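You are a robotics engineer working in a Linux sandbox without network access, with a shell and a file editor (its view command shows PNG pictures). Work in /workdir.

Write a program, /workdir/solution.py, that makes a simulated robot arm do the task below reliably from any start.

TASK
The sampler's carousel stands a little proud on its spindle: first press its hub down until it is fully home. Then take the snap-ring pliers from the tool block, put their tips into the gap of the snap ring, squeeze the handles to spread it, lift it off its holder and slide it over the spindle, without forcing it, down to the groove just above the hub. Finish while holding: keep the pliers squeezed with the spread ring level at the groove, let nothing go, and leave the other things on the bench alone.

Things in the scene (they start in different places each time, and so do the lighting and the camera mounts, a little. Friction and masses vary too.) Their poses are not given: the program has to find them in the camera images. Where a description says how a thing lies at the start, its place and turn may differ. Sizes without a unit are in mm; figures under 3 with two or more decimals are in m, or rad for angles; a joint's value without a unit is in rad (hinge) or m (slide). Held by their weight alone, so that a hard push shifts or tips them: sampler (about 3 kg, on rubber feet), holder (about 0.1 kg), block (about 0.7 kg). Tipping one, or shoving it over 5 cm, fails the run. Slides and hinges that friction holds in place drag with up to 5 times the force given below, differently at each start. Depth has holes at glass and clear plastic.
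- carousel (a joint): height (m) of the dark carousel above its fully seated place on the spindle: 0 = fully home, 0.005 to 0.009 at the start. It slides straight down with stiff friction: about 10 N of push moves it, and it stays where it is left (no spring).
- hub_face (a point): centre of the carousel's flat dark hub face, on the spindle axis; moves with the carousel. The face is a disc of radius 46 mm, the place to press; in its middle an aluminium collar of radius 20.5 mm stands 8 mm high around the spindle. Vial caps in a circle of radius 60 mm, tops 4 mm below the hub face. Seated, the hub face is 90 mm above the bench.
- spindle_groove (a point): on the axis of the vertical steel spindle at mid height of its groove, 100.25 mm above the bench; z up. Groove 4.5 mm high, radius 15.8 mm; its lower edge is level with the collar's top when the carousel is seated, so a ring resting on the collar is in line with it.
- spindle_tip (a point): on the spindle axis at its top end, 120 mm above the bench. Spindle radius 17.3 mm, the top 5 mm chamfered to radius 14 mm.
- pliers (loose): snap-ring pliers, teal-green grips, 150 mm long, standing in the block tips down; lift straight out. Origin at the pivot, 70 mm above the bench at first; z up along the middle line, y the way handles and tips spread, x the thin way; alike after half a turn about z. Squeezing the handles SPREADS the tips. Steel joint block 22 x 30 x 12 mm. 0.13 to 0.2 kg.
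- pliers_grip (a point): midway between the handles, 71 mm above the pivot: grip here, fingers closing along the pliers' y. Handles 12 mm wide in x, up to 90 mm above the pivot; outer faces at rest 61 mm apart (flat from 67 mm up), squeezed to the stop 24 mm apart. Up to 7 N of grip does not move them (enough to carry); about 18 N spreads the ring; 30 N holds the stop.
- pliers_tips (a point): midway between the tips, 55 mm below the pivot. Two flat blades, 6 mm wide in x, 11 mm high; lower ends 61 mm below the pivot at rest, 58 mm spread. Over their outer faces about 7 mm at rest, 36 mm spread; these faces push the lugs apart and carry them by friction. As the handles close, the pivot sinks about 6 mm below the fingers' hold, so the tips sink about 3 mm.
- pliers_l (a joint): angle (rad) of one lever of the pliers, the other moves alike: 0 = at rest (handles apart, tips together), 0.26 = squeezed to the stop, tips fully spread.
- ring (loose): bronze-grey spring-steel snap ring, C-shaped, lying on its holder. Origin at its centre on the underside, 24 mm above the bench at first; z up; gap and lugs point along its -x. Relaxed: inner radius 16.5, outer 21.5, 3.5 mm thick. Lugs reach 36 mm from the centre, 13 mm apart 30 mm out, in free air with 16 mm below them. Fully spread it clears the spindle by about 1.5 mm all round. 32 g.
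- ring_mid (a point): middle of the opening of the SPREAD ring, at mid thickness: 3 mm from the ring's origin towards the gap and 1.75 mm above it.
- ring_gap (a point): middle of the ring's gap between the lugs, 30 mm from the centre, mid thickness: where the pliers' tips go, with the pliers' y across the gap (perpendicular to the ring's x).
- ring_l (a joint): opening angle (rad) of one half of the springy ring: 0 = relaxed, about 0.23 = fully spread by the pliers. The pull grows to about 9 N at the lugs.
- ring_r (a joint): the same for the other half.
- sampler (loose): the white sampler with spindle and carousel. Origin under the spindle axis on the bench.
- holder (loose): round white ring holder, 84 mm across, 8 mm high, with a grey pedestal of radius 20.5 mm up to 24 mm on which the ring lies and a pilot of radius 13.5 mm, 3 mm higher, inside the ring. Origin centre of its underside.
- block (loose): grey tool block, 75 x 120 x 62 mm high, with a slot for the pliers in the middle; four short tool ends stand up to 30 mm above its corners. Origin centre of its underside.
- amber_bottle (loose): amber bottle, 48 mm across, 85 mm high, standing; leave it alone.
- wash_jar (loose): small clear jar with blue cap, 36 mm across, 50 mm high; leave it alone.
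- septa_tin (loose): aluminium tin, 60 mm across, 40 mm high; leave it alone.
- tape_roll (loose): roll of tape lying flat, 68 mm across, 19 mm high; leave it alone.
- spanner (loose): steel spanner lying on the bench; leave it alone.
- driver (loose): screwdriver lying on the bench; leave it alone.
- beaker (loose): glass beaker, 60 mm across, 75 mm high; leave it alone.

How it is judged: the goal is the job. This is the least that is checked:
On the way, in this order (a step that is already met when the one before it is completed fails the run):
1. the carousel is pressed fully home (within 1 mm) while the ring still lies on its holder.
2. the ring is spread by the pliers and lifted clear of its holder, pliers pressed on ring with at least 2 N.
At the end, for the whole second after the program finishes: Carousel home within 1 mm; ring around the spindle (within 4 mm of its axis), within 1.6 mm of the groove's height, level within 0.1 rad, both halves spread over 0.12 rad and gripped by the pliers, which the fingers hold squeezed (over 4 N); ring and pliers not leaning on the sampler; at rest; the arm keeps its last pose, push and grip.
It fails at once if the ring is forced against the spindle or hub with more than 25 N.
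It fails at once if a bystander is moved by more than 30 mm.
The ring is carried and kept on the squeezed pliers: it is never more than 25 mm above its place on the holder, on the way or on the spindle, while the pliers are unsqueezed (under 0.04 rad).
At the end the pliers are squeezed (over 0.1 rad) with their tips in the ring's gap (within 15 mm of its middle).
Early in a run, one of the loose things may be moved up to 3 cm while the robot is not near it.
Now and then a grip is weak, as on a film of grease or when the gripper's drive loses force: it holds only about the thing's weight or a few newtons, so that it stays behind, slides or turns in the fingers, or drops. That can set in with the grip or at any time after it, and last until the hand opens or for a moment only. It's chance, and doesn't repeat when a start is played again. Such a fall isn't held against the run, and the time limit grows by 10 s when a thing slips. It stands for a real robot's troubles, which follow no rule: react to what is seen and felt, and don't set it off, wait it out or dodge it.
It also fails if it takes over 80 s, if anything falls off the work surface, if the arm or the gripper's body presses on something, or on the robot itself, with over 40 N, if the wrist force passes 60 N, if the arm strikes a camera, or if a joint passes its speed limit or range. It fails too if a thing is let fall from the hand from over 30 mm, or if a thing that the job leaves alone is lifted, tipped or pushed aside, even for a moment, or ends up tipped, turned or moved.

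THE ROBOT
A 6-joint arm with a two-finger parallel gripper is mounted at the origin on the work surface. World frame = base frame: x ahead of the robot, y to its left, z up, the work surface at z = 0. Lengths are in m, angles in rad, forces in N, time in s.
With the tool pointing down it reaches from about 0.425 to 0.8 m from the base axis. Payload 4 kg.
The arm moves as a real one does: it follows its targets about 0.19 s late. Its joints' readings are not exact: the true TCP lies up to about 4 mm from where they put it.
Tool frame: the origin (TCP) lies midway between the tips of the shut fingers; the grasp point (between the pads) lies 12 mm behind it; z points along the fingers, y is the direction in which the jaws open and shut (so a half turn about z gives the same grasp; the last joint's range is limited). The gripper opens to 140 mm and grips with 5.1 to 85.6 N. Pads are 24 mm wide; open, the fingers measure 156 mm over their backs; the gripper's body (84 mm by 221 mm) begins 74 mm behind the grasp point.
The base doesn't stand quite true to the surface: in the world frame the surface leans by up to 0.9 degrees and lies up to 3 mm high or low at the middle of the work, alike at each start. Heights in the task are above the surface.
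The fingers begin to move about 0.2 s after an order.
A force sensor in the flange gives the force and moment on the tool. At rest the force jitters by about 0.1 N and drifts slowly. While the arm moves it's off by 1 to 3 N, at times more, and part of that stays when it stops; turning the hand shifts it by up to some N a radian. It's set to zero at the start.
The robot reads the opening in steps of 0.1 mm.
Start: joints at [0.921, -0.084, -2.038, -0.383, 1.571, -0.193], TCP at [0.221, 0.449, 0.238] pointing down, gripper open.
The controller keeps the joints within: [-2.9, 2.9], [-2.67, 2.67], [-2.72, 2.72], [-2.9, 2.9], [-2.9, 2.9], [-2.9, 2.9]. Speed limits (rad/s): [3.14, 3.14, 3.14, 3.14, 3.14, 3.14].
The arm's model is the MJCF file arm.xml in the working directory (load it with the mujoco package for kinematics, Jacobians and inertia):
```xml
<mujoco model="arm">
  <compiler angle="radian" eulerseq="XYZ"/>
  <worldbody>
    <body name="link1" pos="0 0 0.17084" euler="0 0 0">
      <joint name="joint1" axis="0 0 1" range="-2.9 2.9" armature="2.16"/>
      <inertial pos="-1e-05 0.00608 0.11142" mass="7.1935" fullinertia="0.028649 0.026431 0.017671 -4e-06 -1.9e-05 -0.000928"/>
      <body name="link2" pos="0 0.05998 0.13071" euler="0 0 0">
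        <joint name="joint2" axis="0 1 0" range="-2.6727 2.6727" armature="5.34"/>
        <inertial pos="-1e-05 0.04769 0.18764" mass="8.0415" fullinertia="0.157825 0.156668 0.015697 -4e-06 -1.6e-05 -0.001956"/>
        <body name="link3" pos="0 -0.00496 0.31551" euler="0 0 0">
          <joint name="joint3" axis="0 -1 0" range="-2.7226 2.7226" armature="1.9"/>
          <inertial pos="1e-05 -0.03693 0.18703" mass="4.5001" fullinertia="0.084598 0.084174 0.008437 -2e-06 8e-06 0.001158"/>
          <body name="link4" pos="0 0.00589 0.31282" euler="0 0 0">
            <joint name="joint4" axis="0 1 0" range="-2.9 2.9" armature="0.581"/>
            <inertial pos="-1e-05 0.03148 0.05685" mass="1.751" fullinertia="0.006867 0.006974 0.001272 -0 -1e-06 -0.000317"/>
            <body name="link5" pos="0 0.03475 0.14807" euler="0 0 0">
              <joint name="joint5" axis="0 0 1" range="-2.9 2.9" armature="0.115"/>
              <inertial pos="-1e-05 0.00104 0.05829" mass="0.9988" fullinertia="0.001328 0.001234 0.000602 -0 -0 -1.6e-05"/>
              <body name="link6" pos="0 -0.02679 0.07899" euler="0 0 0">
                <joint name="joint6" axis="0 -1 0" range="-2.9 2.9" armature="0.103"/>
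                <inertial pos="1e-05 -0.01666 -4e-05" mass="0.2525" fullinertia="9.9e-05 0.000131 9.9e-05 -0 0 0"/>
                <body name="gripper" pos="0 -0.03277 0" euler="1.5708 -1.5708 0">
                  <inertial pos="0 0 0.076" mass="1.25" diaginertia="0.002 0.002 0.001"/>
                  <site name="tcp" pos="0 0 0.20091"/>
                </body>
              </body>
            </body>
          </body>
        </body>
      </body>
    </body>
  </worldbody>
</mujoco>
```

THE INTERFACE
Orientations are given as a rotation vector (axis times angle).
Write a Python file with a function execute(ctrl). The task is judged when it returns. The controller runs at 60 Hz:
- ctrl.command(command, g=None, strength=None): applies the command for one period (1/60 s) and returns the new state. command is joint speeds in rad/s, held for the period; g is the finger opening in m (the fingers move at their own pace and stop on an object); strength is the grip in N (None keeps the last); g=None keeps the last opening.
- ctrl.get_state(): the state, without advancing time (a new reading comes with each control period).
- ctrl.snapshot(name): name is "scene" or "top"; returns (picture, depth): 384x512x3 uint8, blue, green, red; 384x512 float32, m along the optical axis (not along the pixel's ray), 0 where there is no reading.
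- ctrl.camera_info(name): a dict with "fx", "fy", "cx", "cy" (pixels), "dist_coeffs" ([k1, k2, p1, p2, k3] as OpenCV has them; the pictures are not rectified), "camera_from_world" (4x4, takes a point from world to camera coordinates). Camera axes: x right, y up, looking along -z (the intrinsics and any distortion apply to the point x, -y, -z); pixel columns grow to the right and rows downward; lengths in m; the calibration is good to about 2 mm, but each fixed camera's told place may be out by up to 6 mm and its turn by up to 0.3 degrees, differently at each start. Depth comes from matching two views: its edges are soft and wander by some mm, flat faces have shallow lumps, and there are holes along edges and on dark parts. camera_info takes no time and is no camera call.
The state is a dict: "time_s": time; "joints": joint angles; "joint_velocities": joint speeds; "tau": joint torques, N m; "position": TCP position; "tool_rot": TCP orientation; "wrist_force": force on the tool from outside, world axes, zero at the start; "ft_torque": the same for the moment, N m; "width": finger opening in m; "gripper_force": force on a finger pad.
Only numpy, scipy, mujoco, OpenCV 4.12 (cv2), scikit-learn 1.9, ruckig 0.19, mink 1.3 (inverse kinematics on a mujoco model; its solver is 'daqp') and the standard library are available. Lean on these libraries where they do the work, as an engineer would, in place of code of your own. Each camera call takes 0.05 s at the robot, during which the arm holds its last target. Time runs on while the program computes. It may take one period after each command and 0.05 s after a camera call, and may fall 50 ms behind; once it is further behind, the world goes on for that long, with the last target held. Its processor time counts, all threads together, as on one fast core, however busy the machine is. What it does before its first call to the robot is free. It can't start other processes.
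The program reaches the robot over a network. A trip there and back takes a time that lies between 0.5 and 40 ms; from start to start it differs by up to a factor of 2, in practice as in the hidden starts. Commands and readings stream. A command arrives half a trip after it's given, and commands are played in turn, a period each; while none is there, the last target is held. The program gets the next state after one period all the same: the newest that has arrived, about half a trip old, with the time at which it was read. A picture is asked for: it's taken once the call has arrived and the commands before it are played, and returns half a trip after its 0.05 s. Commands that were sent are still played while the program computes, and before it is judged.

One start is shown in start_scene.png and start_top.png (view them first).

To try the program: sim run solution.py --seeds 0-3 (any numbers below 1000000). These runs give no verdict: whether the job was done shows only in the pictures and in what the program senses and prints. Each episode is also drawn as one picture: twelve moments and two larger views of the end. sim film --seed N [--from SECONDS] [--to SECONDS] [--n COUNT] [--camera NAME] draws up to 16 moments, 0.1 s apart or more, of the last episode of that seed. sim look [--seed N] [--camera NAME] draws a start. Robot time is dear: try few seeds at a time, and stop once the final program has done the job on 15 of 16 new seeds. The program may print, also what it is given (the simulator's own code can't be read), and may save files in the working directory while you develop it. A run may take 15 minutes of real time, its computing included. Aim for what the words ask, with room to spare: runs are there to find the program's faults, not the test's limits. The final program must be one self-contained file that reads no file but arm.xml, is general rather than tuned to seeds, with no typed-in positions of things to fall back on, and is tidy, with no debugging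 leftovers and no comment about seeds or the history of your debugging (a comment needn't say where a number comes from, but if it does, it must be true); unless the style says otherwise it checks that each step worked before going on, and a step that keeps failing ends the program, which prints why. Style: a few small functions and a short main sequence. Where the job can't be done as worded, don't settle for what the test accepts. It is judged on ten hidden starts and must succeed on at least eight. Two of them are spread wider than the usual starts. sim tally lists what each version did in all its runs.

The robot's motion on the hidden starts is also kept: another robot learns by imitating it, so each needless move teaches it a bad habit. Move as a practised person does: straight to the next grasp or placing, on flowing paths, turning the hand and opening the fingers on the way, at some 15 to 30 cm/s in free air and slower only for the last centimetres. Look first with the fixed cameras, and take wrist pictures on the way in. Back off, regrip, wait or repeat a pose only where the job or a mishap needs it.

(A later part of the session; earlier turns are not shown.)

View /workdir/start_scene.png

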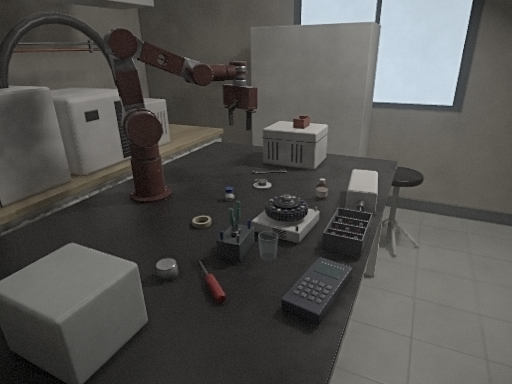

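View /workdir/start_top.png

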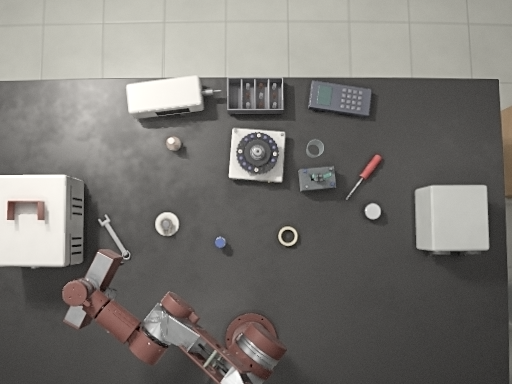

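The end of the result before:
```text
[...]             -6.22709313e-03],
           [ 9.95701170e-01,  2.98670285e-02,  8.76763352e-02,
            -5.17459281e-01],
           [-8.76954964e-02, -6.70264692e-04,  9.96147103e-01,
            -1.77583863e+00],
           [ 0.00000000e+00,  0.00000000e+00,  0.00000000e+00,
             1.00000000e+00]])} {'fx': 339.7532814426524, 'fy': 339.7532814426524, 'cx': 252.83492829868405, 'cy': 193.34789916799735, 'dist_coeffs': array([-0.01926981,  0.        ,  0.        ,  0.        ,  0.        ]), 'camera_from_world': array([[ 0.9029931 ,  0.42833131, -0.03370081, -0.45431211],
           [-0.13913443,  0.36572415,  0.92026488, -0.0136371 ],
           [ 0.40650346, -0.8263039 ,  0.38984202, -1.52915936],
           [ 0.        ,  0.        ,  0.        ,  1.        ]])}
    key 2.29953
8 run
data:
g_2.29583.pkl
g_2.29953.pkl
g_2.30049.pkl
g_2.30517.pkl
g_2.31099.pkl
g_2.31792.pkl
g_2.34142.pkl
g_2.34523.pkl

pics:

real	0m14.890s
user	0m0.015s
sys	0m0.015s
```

```bash
cd /workdir; i=0; for k in 2.30517 2.29583 2.34523 2.31099 2.31792 2.30049 2.34142 2.29953; do mv data/g_$k.pkl data/s$i.pkl; i=$((i+1)); done
cat > v.py <<'E'
import pickle,cv2,numpy as np
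D=[pickle.load(open(f'data/s{i}.pkl','rb')) for i in range(8)]
ims=[np.mean([p for p,_ in d['top']],0).astype(np.uint8)[60:300,96:416] for d in D]
ims=[cv2.resize(i,None,fx=2,fy=2,interpolation=cv2.INTER_CUBIC) for i in ims]
cv2.imwrite('a.png',np.vstack([np.hstack(ims[i:i+3]) for i in (0,3)]+[np.hstack(ims[6:]+[ims[0]*0])]))
d=D[0]
o=[]
for n in ('top','scene'):
    z=np.array([q for _,q in d[n]]); p=np.array([q for q,_ in d[n]]).astype(float)
    ok=(z>0).all(0); print(n,np.median(z.std(0)[ok]),np.median(p.std(0)),ok.mean())
z=d['top'][0][1][60:300,96:416]
zm=np.median([q for _,q in d['top']],0)[60:300,96:416]
f=lambda z:cv2.resize(cv2.applyColorMap(np.clip((1.86-z)/.17*255,0,255).astype(np.uint8),cv2.COLORMAP_TURBO)*(z>0)[...,None].astype(np.uint8),None,fx=3,fy=3,interpolation=0)
cv2.imwrite('b.png',np.hstack([f(z),f(zm)]))
E
python v.py
```

View /workdir/a.png

View /workdir/b.png

```text
top 0.0043285564 1.3743685418725535 0.9353179931640625
scene 0.0038669852 1.1547005383792515 0.9186045328776041
```

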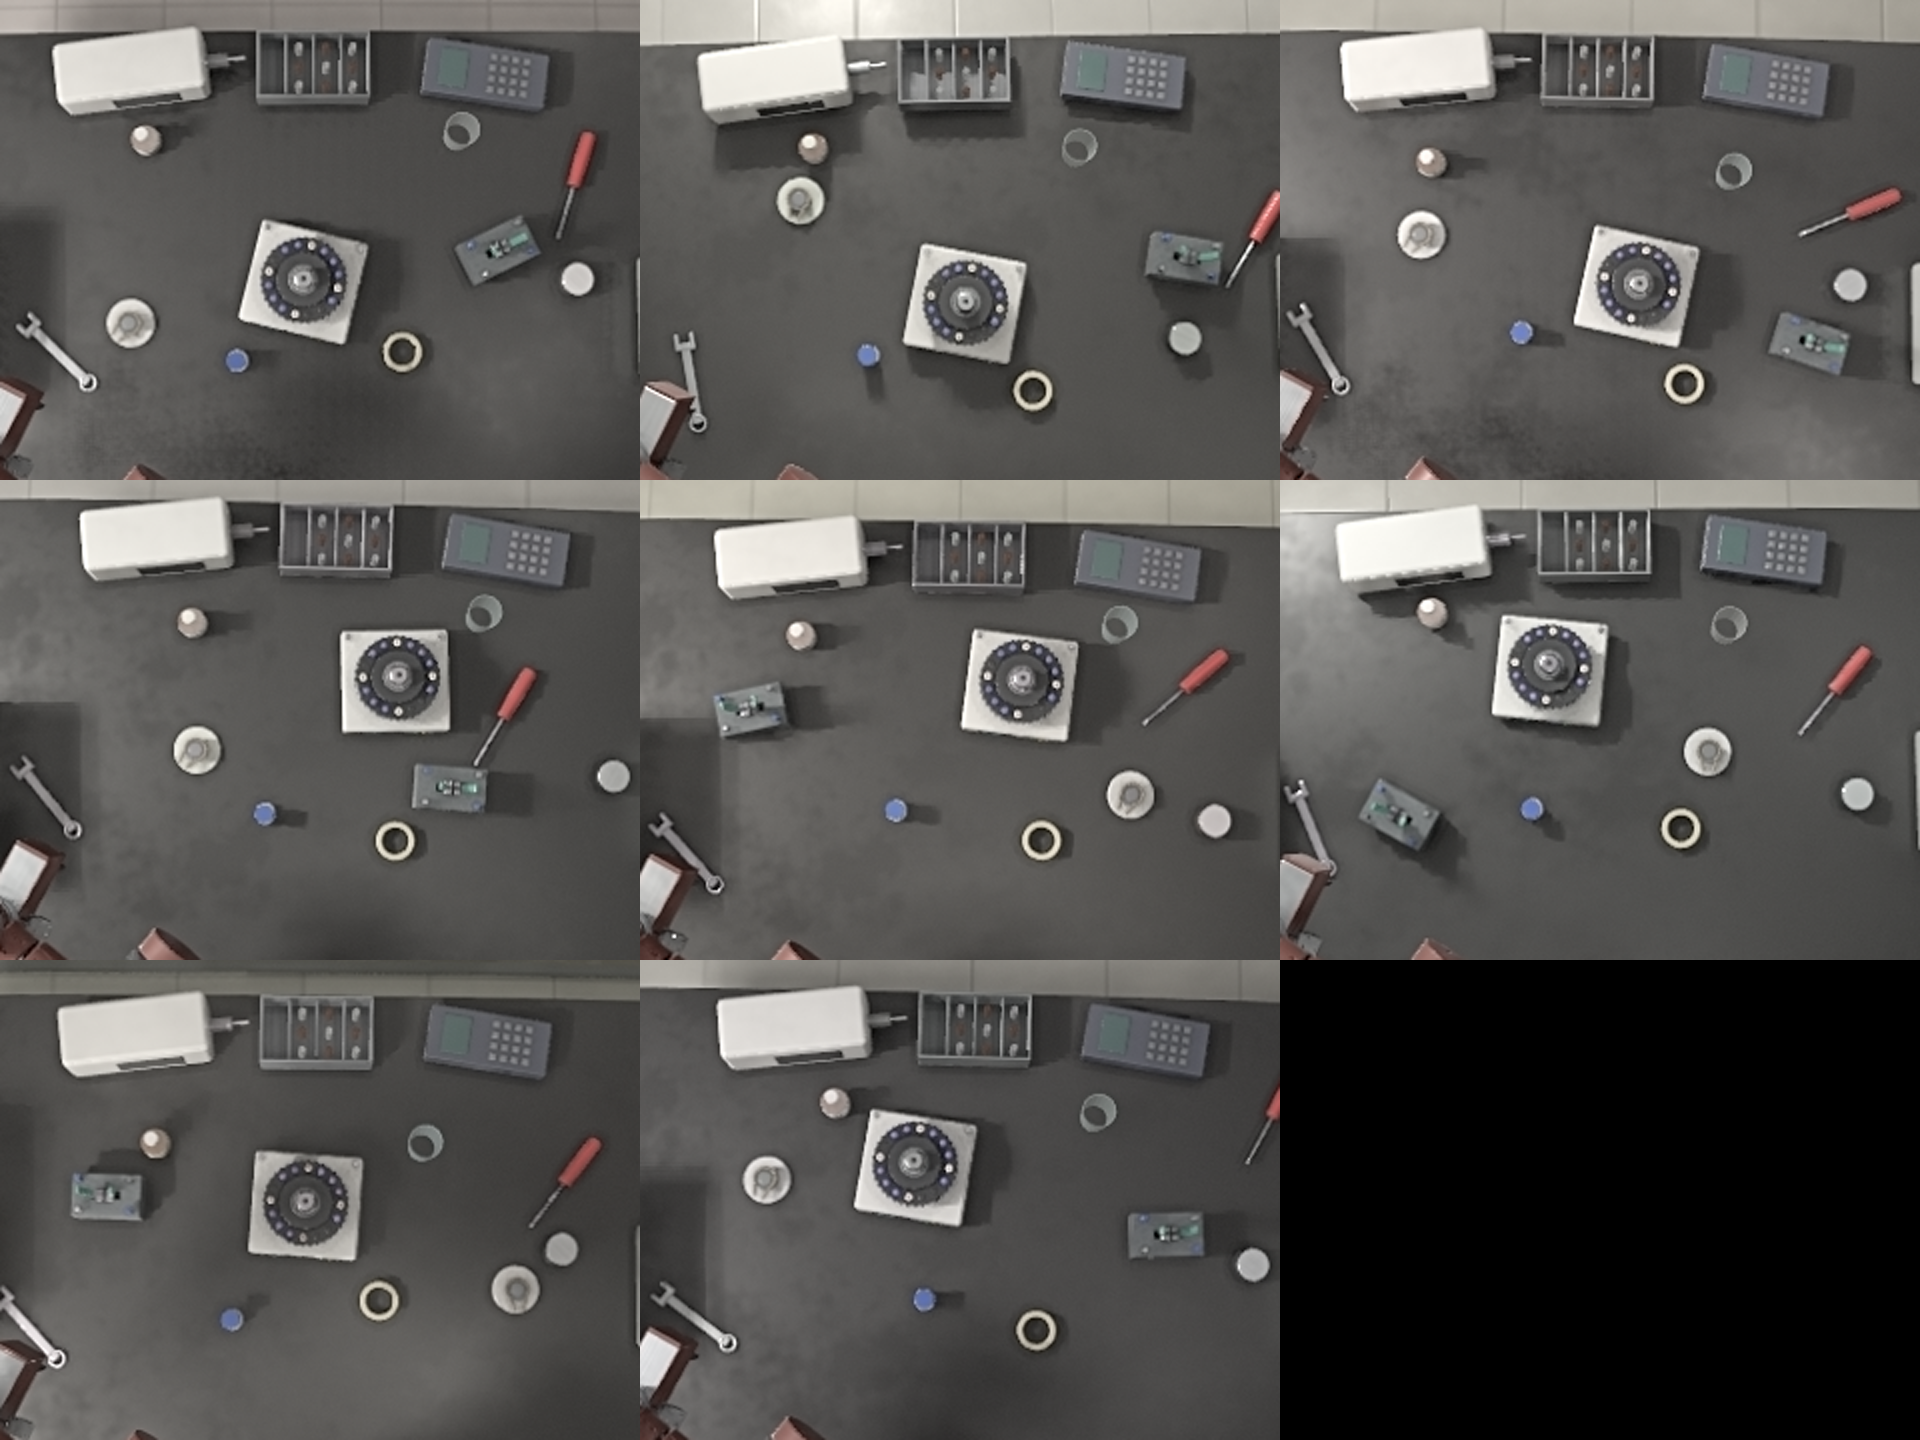

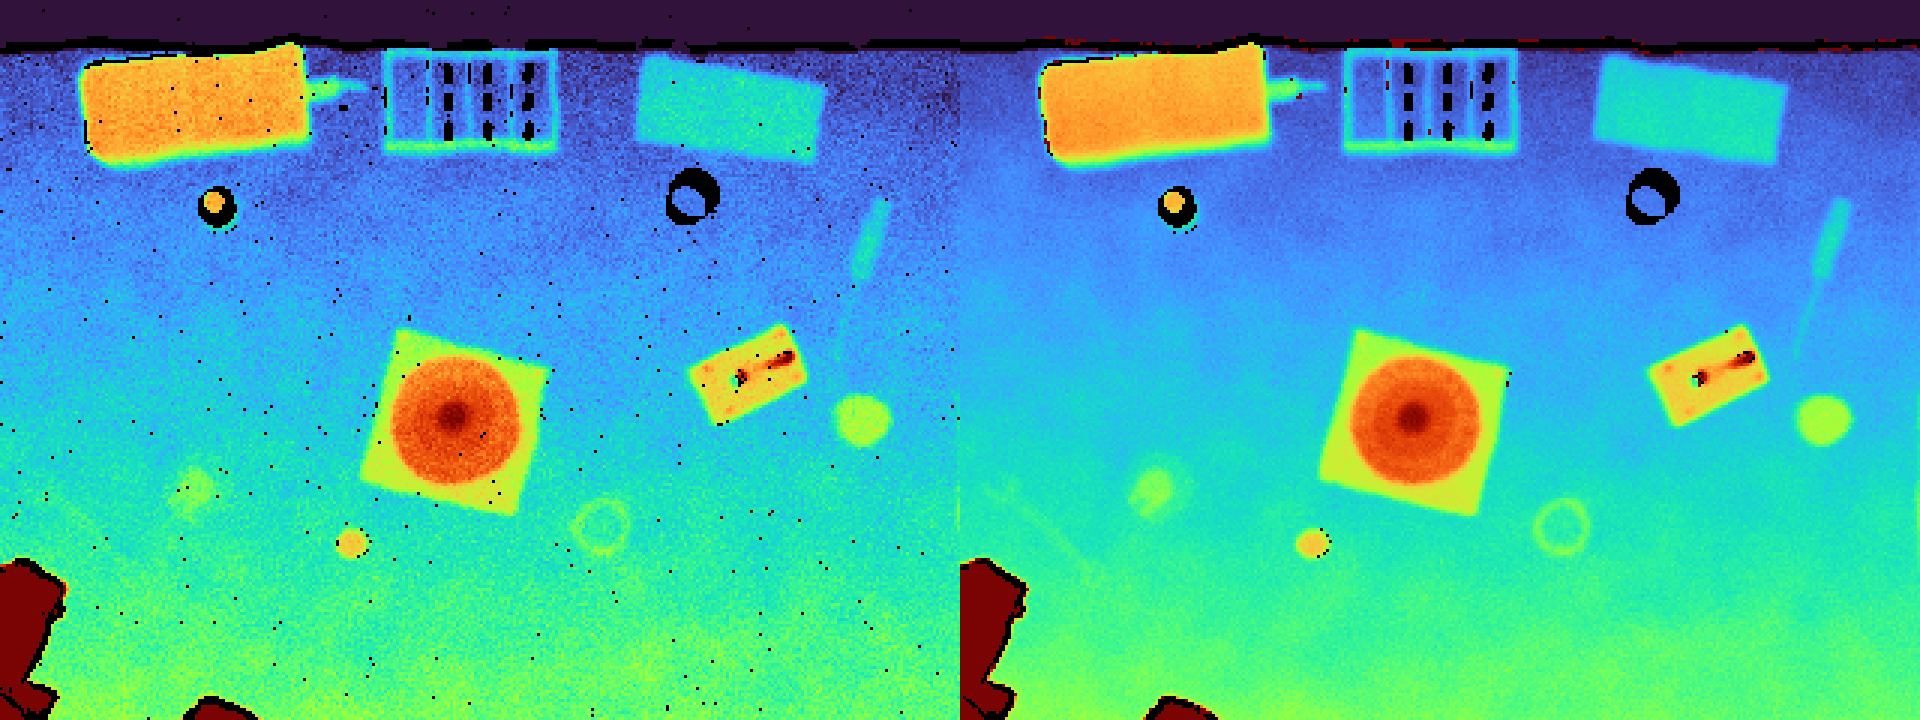

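```bash
cd /workdir; cat > v.py <<'E'
import pickle,cv2,numpy as np
D=[pickle.load(open(f'data/s{i}.pkl','rb')) for i in range(8)]
H=[(131,323),(161,200),(142,235),(197,270),(490,315),(428,272),(515,329),(127,219)]
B=[(498,250),(545,258),(530,344),(450,308),(112,228),(120,334),(106,235),(526,274)]
S=[(303,280),(326,302),(358,284),(397,197),(382,199),(270,184),(305,242),(274,202)]
def unp(i,u,v,z):
    T=np.linalg.inv(i['camera_from_world']);K=np.array([[i['fx'],0,i['cx']],[0,i['fy'],i['cy']],[0,0,1]])
    x,y=cv2.undistortPoints(np.array([[[u,v]]],float),K,i['dist_coeffs'])[0,0]
    r=T[:3,:3]@[x,-y,-1];return T[:3,3]+r*(z-T[2,3])/r[2]
def pr(i,p):
    T=i['camera_from_world'];K=np.array([[i['fx'],0,i['cx']],[0,i['fy'],i['cy']],[0,0,1]])
    c=(T[:3,:3]@p+T[:3,3])*[1,-1,-1]
    return cv2.projectPoints(c[None],np.zeros(3),np.zeros(3),K,i['dist_coeffs'])[0][0,0]
for nm,L,z,r in (('h',H,.02,20),('b',B,.08,32),('s',S,.09,32)):
  rows=[]
  for g in (0,4):
   for n in ('top','scene'):
    row=[]
    for d,(u,v) in list(zip(D,L))[g:g+4]:
        p=unp(d['top_info'],u/2+96,v/2+60,z)
        if n=='top':print(nm,p.round(3))
        a,b=pr(d[n+'_info'],p).round().astype(int)
        im=np.mean([p for p,_ in d[n]],0)*(1 if n=='top' else 1.5)
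        row.append(cv2.resize(np.clip(im[b-r:b+r,a-r:a+r],0,255).astype(np.uint8),(400,400),interpolation=cv2.INTER_CUBIC))
    rows.append(np.hstack(row))
  cv2.imwrite(nm+'.png',np.vstack(rows))
print(np.linalg.inv(d['top_info']['camera_from_world'])[:3,3],np.linalg.inv(d['scene_info']['camera_from_world'])[:3,3])
E
python v.py
```

View /workdir/h.png

View /workdir/b.png

View /workdir/s.png

```text
h [0.419 0.304 0.02 ]
h [0.638 0.271 0.02 ]
h [0.573 0.291 0.02 ]
h [0.484 0.214 0.02 ]
h [ 0.435 -0.316  0.02 ]
h [ 0.492 -0.219  0.02 ]
h [ 0.412 -0.384  0.02 ]
h [0.589 0.34  0.02 ]
b [ 0.539 -0.334  0.08 ]
b [ 0.514 -0.403  0.08 ]
b [ 0.388 -0.395  0.08 ]
b [ 0.425 -0.232  0.08 ]
b [0.576 0.353 0.08 ]
b [0.389 0.319 0.08 ]
b [0.564 0.336 0.08 ]
b [ 0.507 -0.36   0.08 ]
s [0.489 0.001 0.09 ]
s [ 0.445 -0.02   0.09 ]
s [ 0.487 -0.093  0.09 ]
s [ 0.615 -0.136  0.09 ]
s [ 0.631 -0.116  0.09 ]
s [0.643 0.059 0.09 ]
s [ 0.556 -0.007  0.09 ]
s [0.617 0.076 0.09 ]
[0.3596874  0.00804038 1.81437759] [ 1.02995188 -1.06396683  0.59336963]
```

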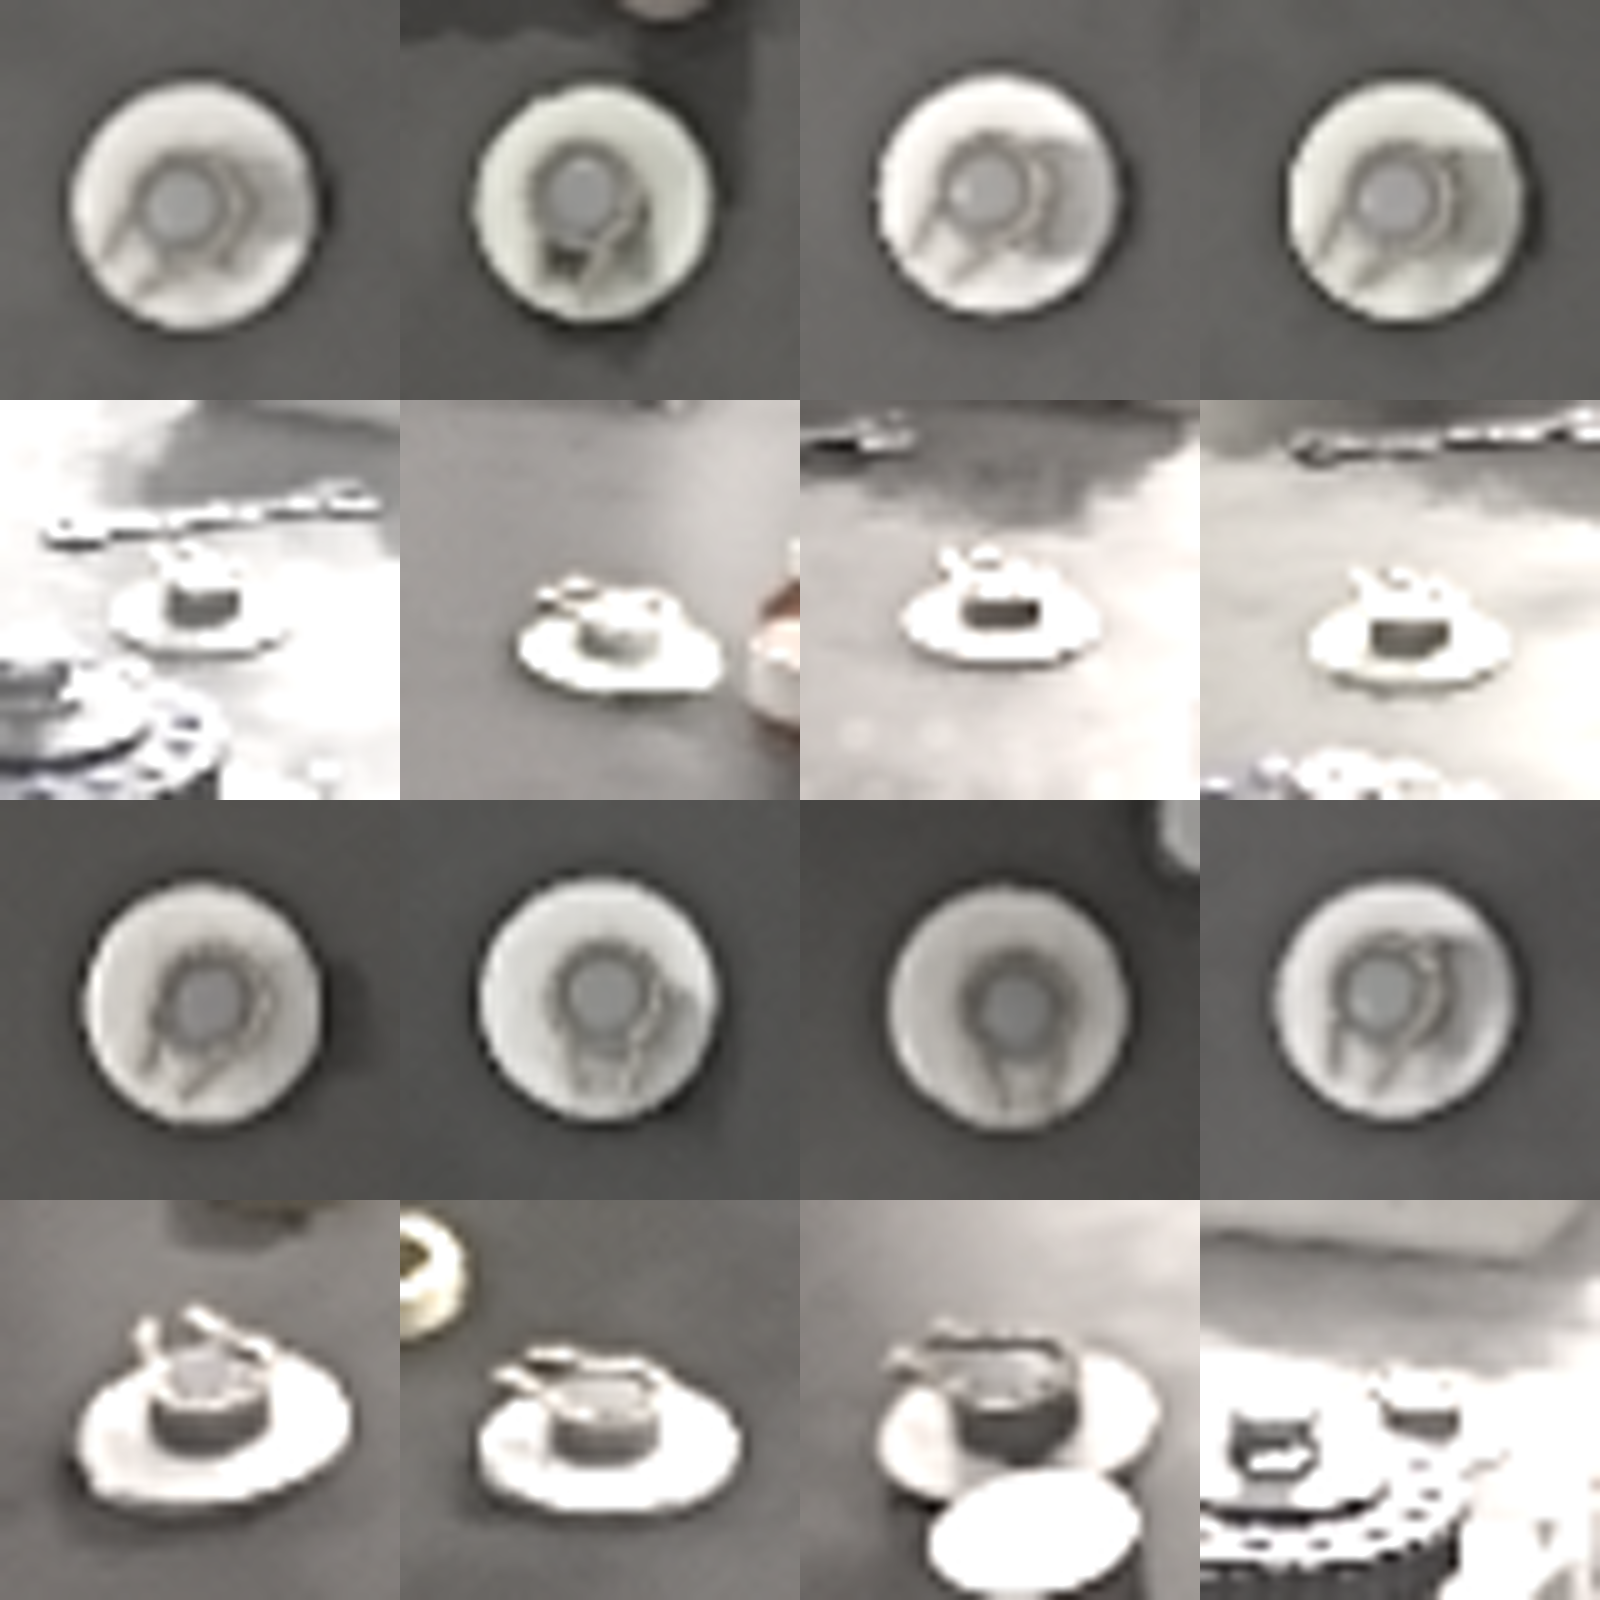

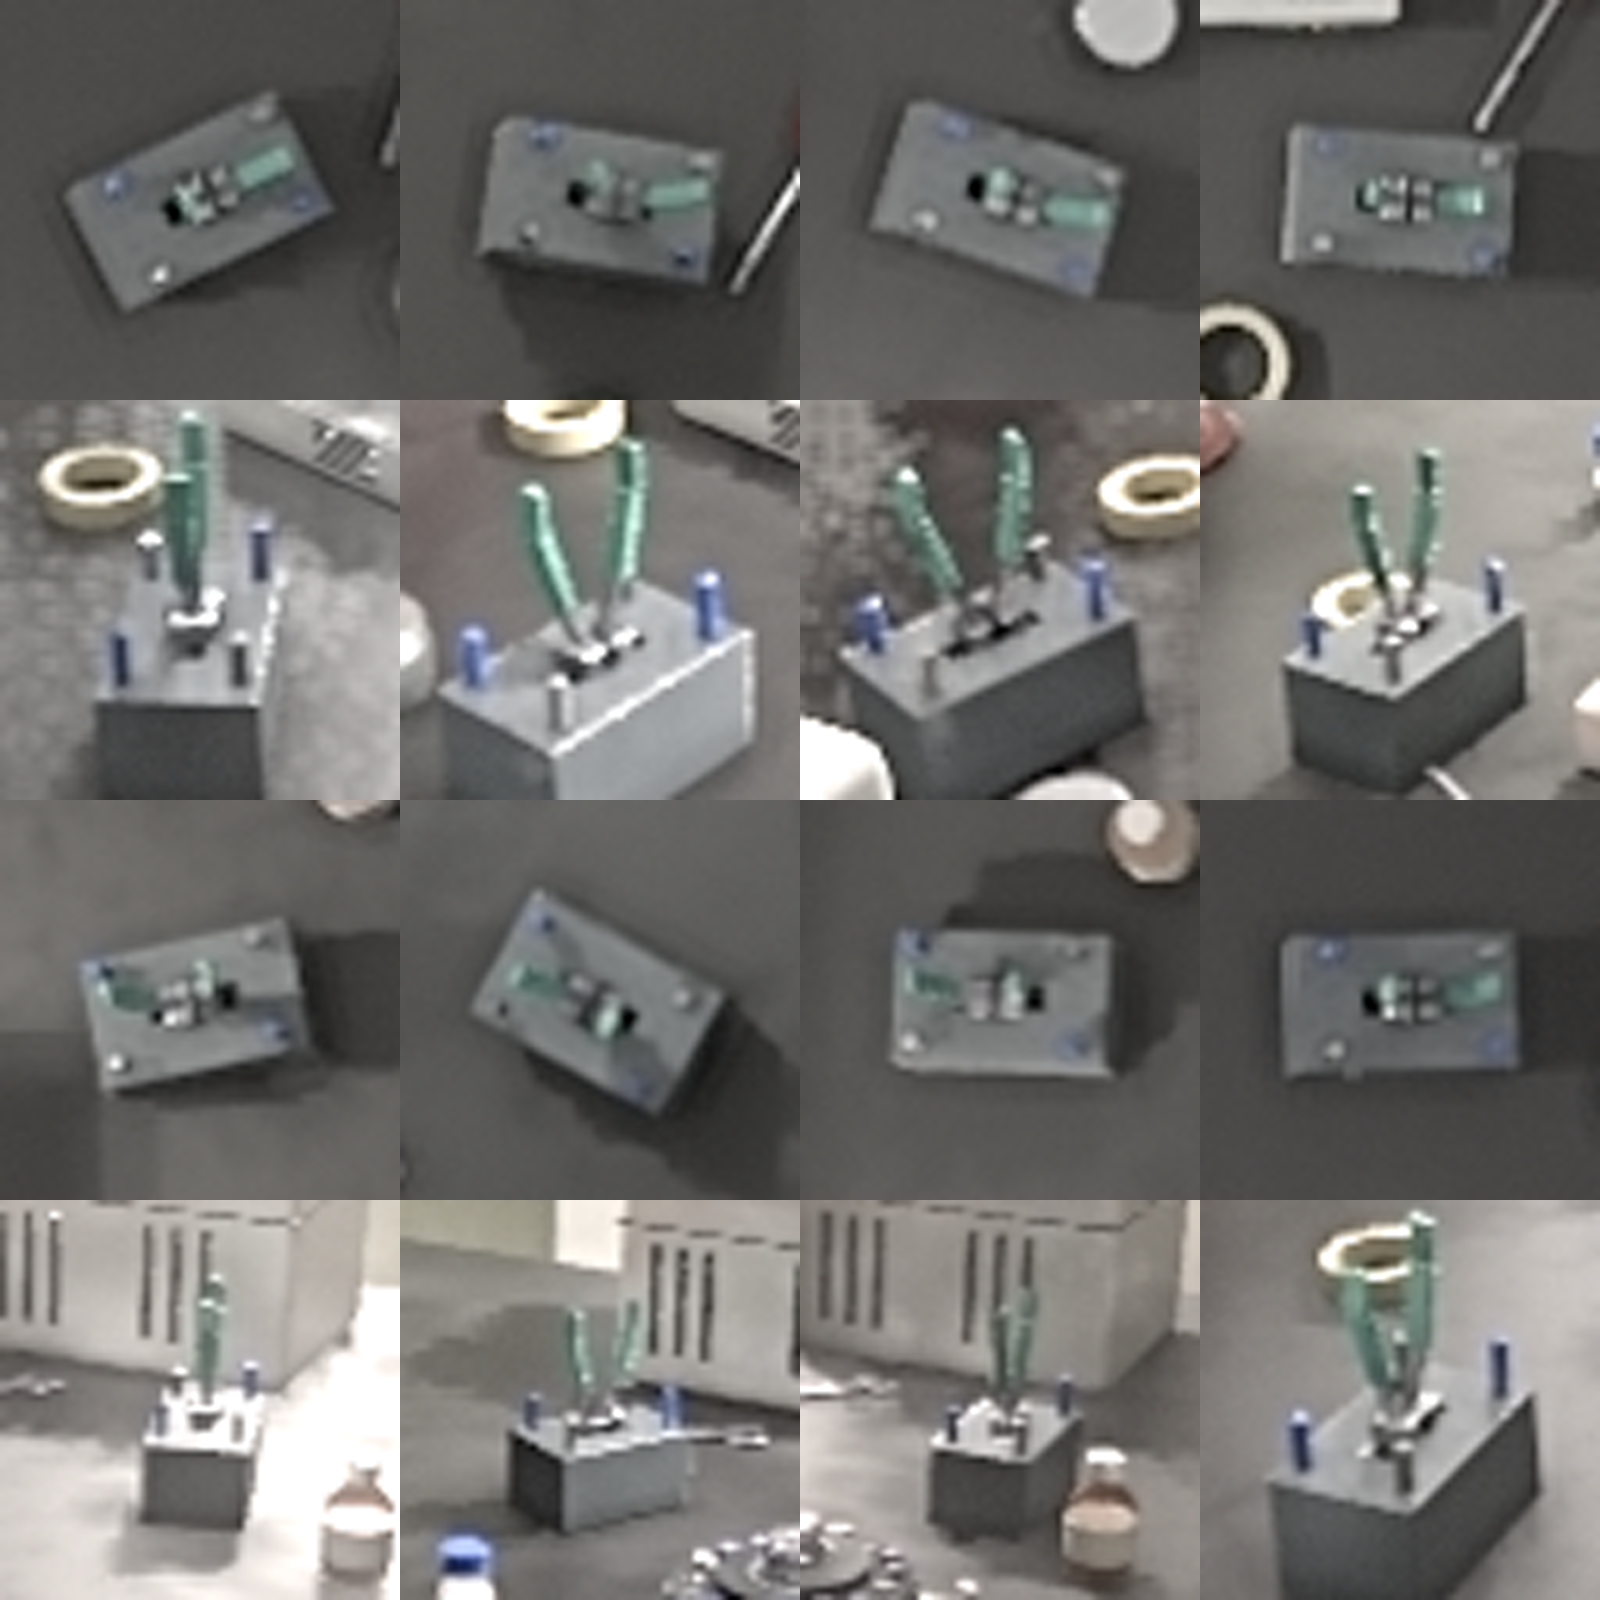

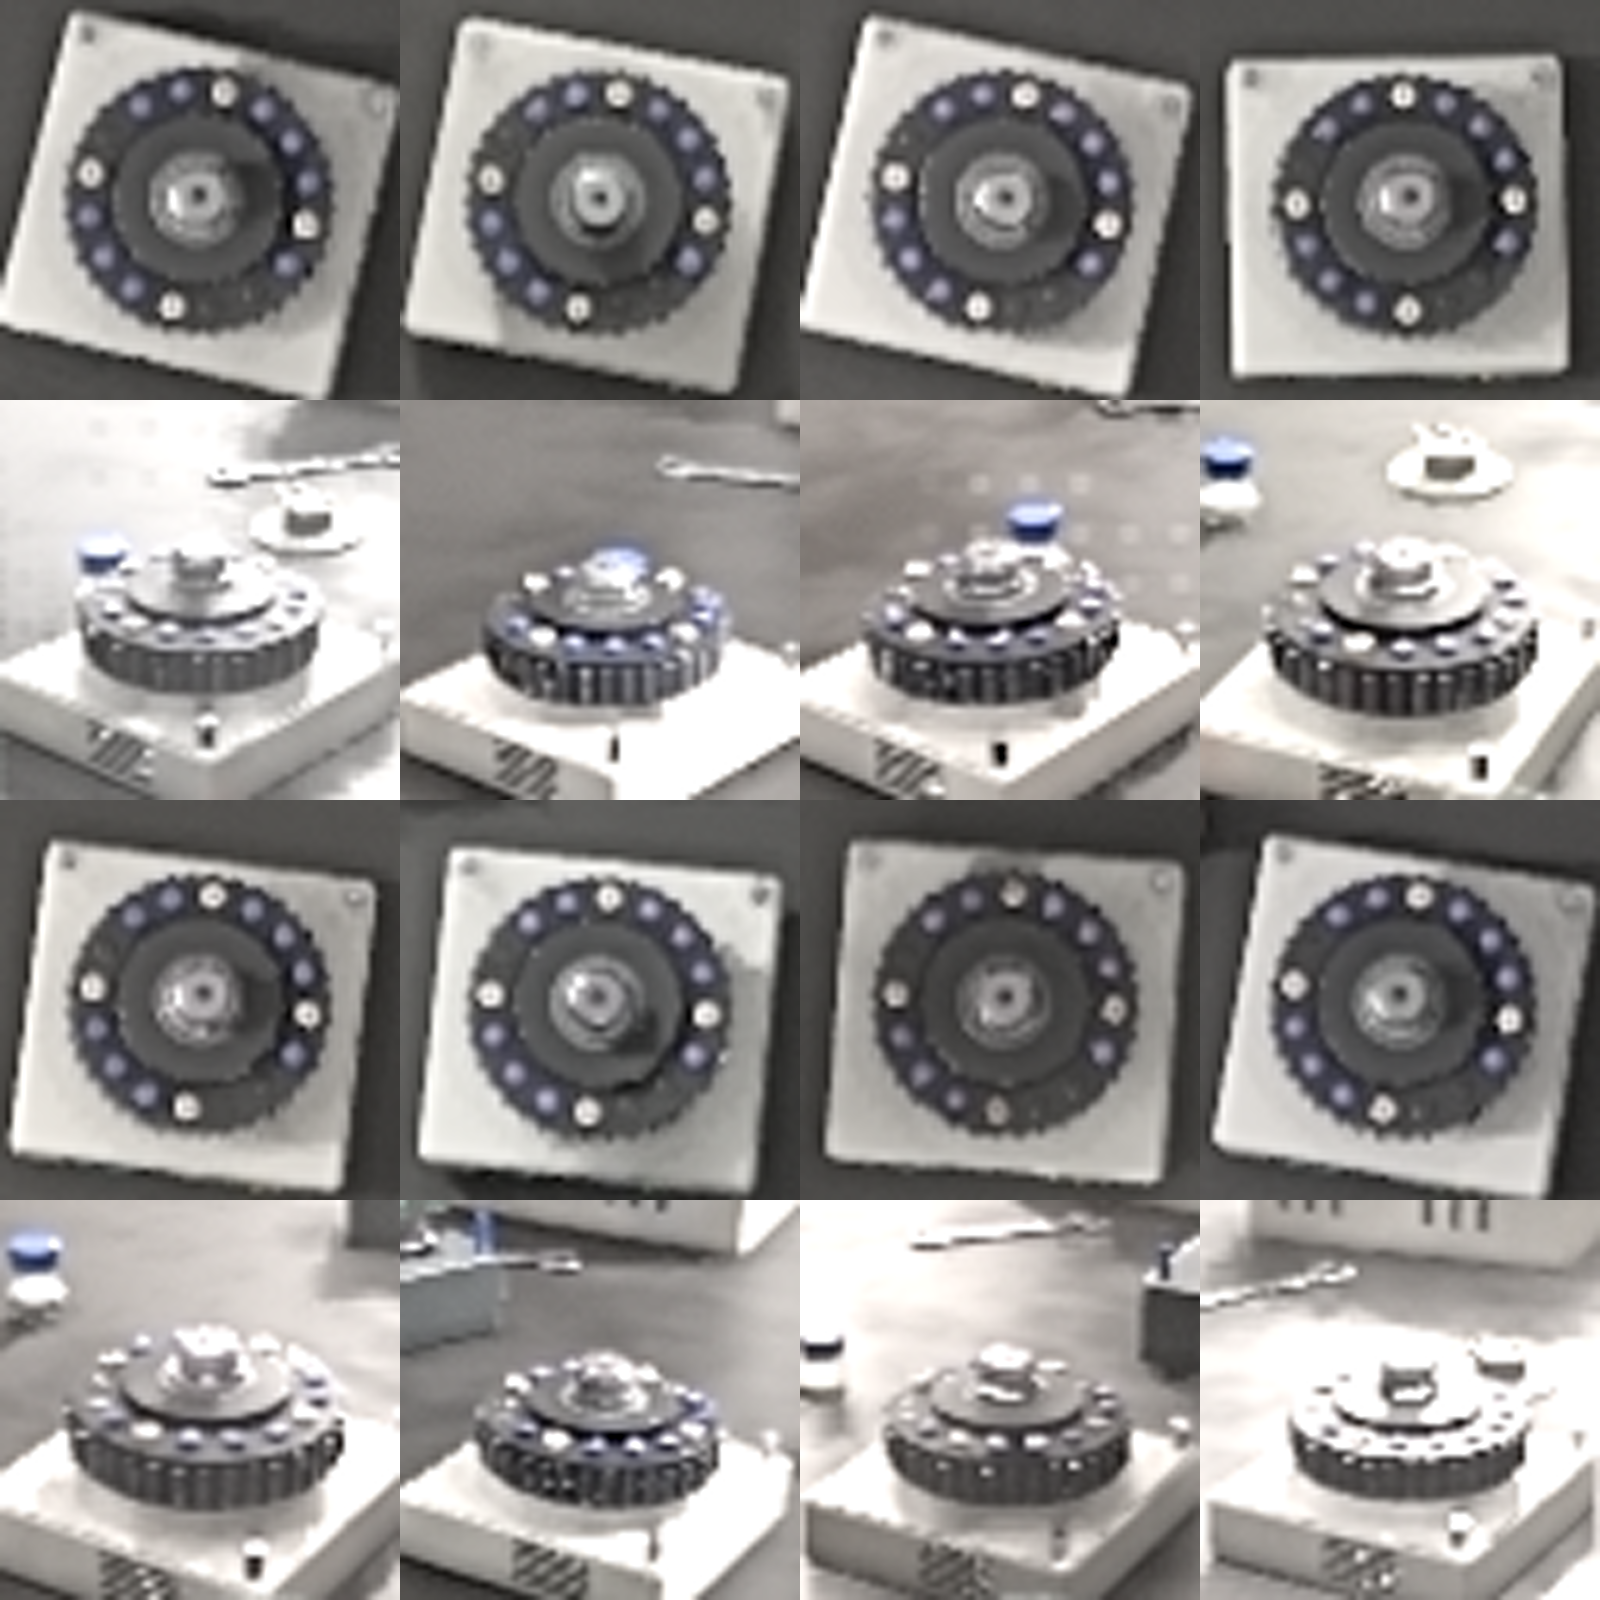

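```bash
cd /workdir; cat > dev.py <<'E'
import pickle,cv2,numpy as np
np.set_printoptions(precision=4,suppress=True,linewidth=170)
def Kof(i): return np.array([[i['fx'],0,i['cx']],[0,i['fy'],i['cy']],[0,0,1]])
def cloud(i,z):
    uv=np.mgrid[:384,:512][::-1].reshape(2,-1).T.astype(float)
    xy=cv2.undistortPoints(uv[:,None],Kof(i),i['dist_coeffs'])[:,0]
    r=np.c_[xy[:,0],-xy[:,1],-np.ones(len(xy))]*z.reshape(-1,1)
    T=np.linalg.inv(i['camera_from_world']);return (r@T[:3,:3].T+T[:3,3])
def pr(i,p):
    T=i['camera_from_world'];c=(p@T[:3,:3].T+T[:3,3])*[1,-1,-1]
    x=c[...,:2]/c[...,2:];x=x*(1+i['dist_coeffs'][0]*(x**2).sum(-1,keepdims=True))
    return (x*i['fx']+[i['cx'],i['cy']]).astype(np.float32)
def ortho(i,im,c,r,n=400):
    g=np.linspace(r,-r,n);X,Y=np.meshgrid(g,g,indexing='ij')
    return cv2.remap(im,pr(i,np.stack([X,Y,0*X],-1)+c),None,cv2.INTER_CUBIC)
E
cat > v.py <<'E'
from dev import *
D=[pickle.load(open(f'data/s{i}.pkl','rb')) for i in range(8)]
o=[];o2=[];o3=[]
for d in D:
  s=''
  for n in ('top','scene'):
    z=np.median([q for _,q in d[n]],0);P0=P=cloud(d[n+'_info'],z)
    P=P[(P[:,0]>.15)&(P[:,0]<.75)&(abs(P[:,1])<.5)&(abs(P[:,2])<.03)]
    A=np.c_[P[:,0]-.5,P[:,1],np.ones(len(P))];m=np.ones(len(P),bool)
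    for t in (.015,.008,.006,.006):
        w=np.linalg.lstsq(A[m],P[m,2],rcond=None)[0];m=abs(A@w-P[:,2])<t
    s+=str(w*1000)+' %.2f '%(1000*(A@w-P[:,2])[m].std())
    h=(P0[:,2]-np.c_[P0[:,0]-.5,P0[:,1],np.ones(len(P0))]@w).reshape(384,512)
    o3.append(cv2.applyColorMap(np.clip(128+h/.006*128,0,255).astype(np.uint8),cv2.COLORMAP_TURBO))
  print(s)
  im=np.mean([p for p,_ in d['top']],0).astype(np.uint8)
  o.append(ortho(d['top_info'],im,np.array([0,0,.015]),.14))
  o2.append(ortho(d['top_info'],im,np.array([.22,.448,.4]),.14))
cv2.imwrite('a.png',np.vstack([np.hstack(o[:4]),np.hstack(o[4:]),np.hstack(o2[:4])]))
cv2.imwrite('b.png',np.vstack([np.hstack(o3[0:6:2]),np.hstack(o3[1:6:2])]))
E
python v.py; sim look --seed 0 --camera foo
```

View /workdir/a.png

View /workdir/b.png

```text
[-1.7549 -8.3856  0.178 ] 2.49 [-5.7982 -5.7648  9.4104] 1.43 
[-2.2196 -4.5847 -4.6874] 2.58 [ 0.6858 -7.1494 -4.1297] 1.40 
[ 2.6445 -9.0688  0.4856] 2.56 [-2.3455 -5.0082  1.2662] 1.42 
[ -1.5243 -13.1763   1.1551] 2.56 [  0.0426 -11.7202  -5.1852] 1.34 
[ -3.389  -10.119   -3.5745] 2.57 [-3.2194 -8.6737  1.9416] 1.42 
[-1.5319 -9.9384 -8.2117] 2.54 [ -3.8125 -12.2721  -3.2178] 1.31 
[ -1.1163 -14.6511   3.7574] 2.52 [ 1.5057 -9.6565 -0.6518] 1.30 
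[  1.754 -11.676  -4.358] 2.51 [-3.2465 -8.4555 -1.3721] 1.30 
refused: cameras: scene, top
```

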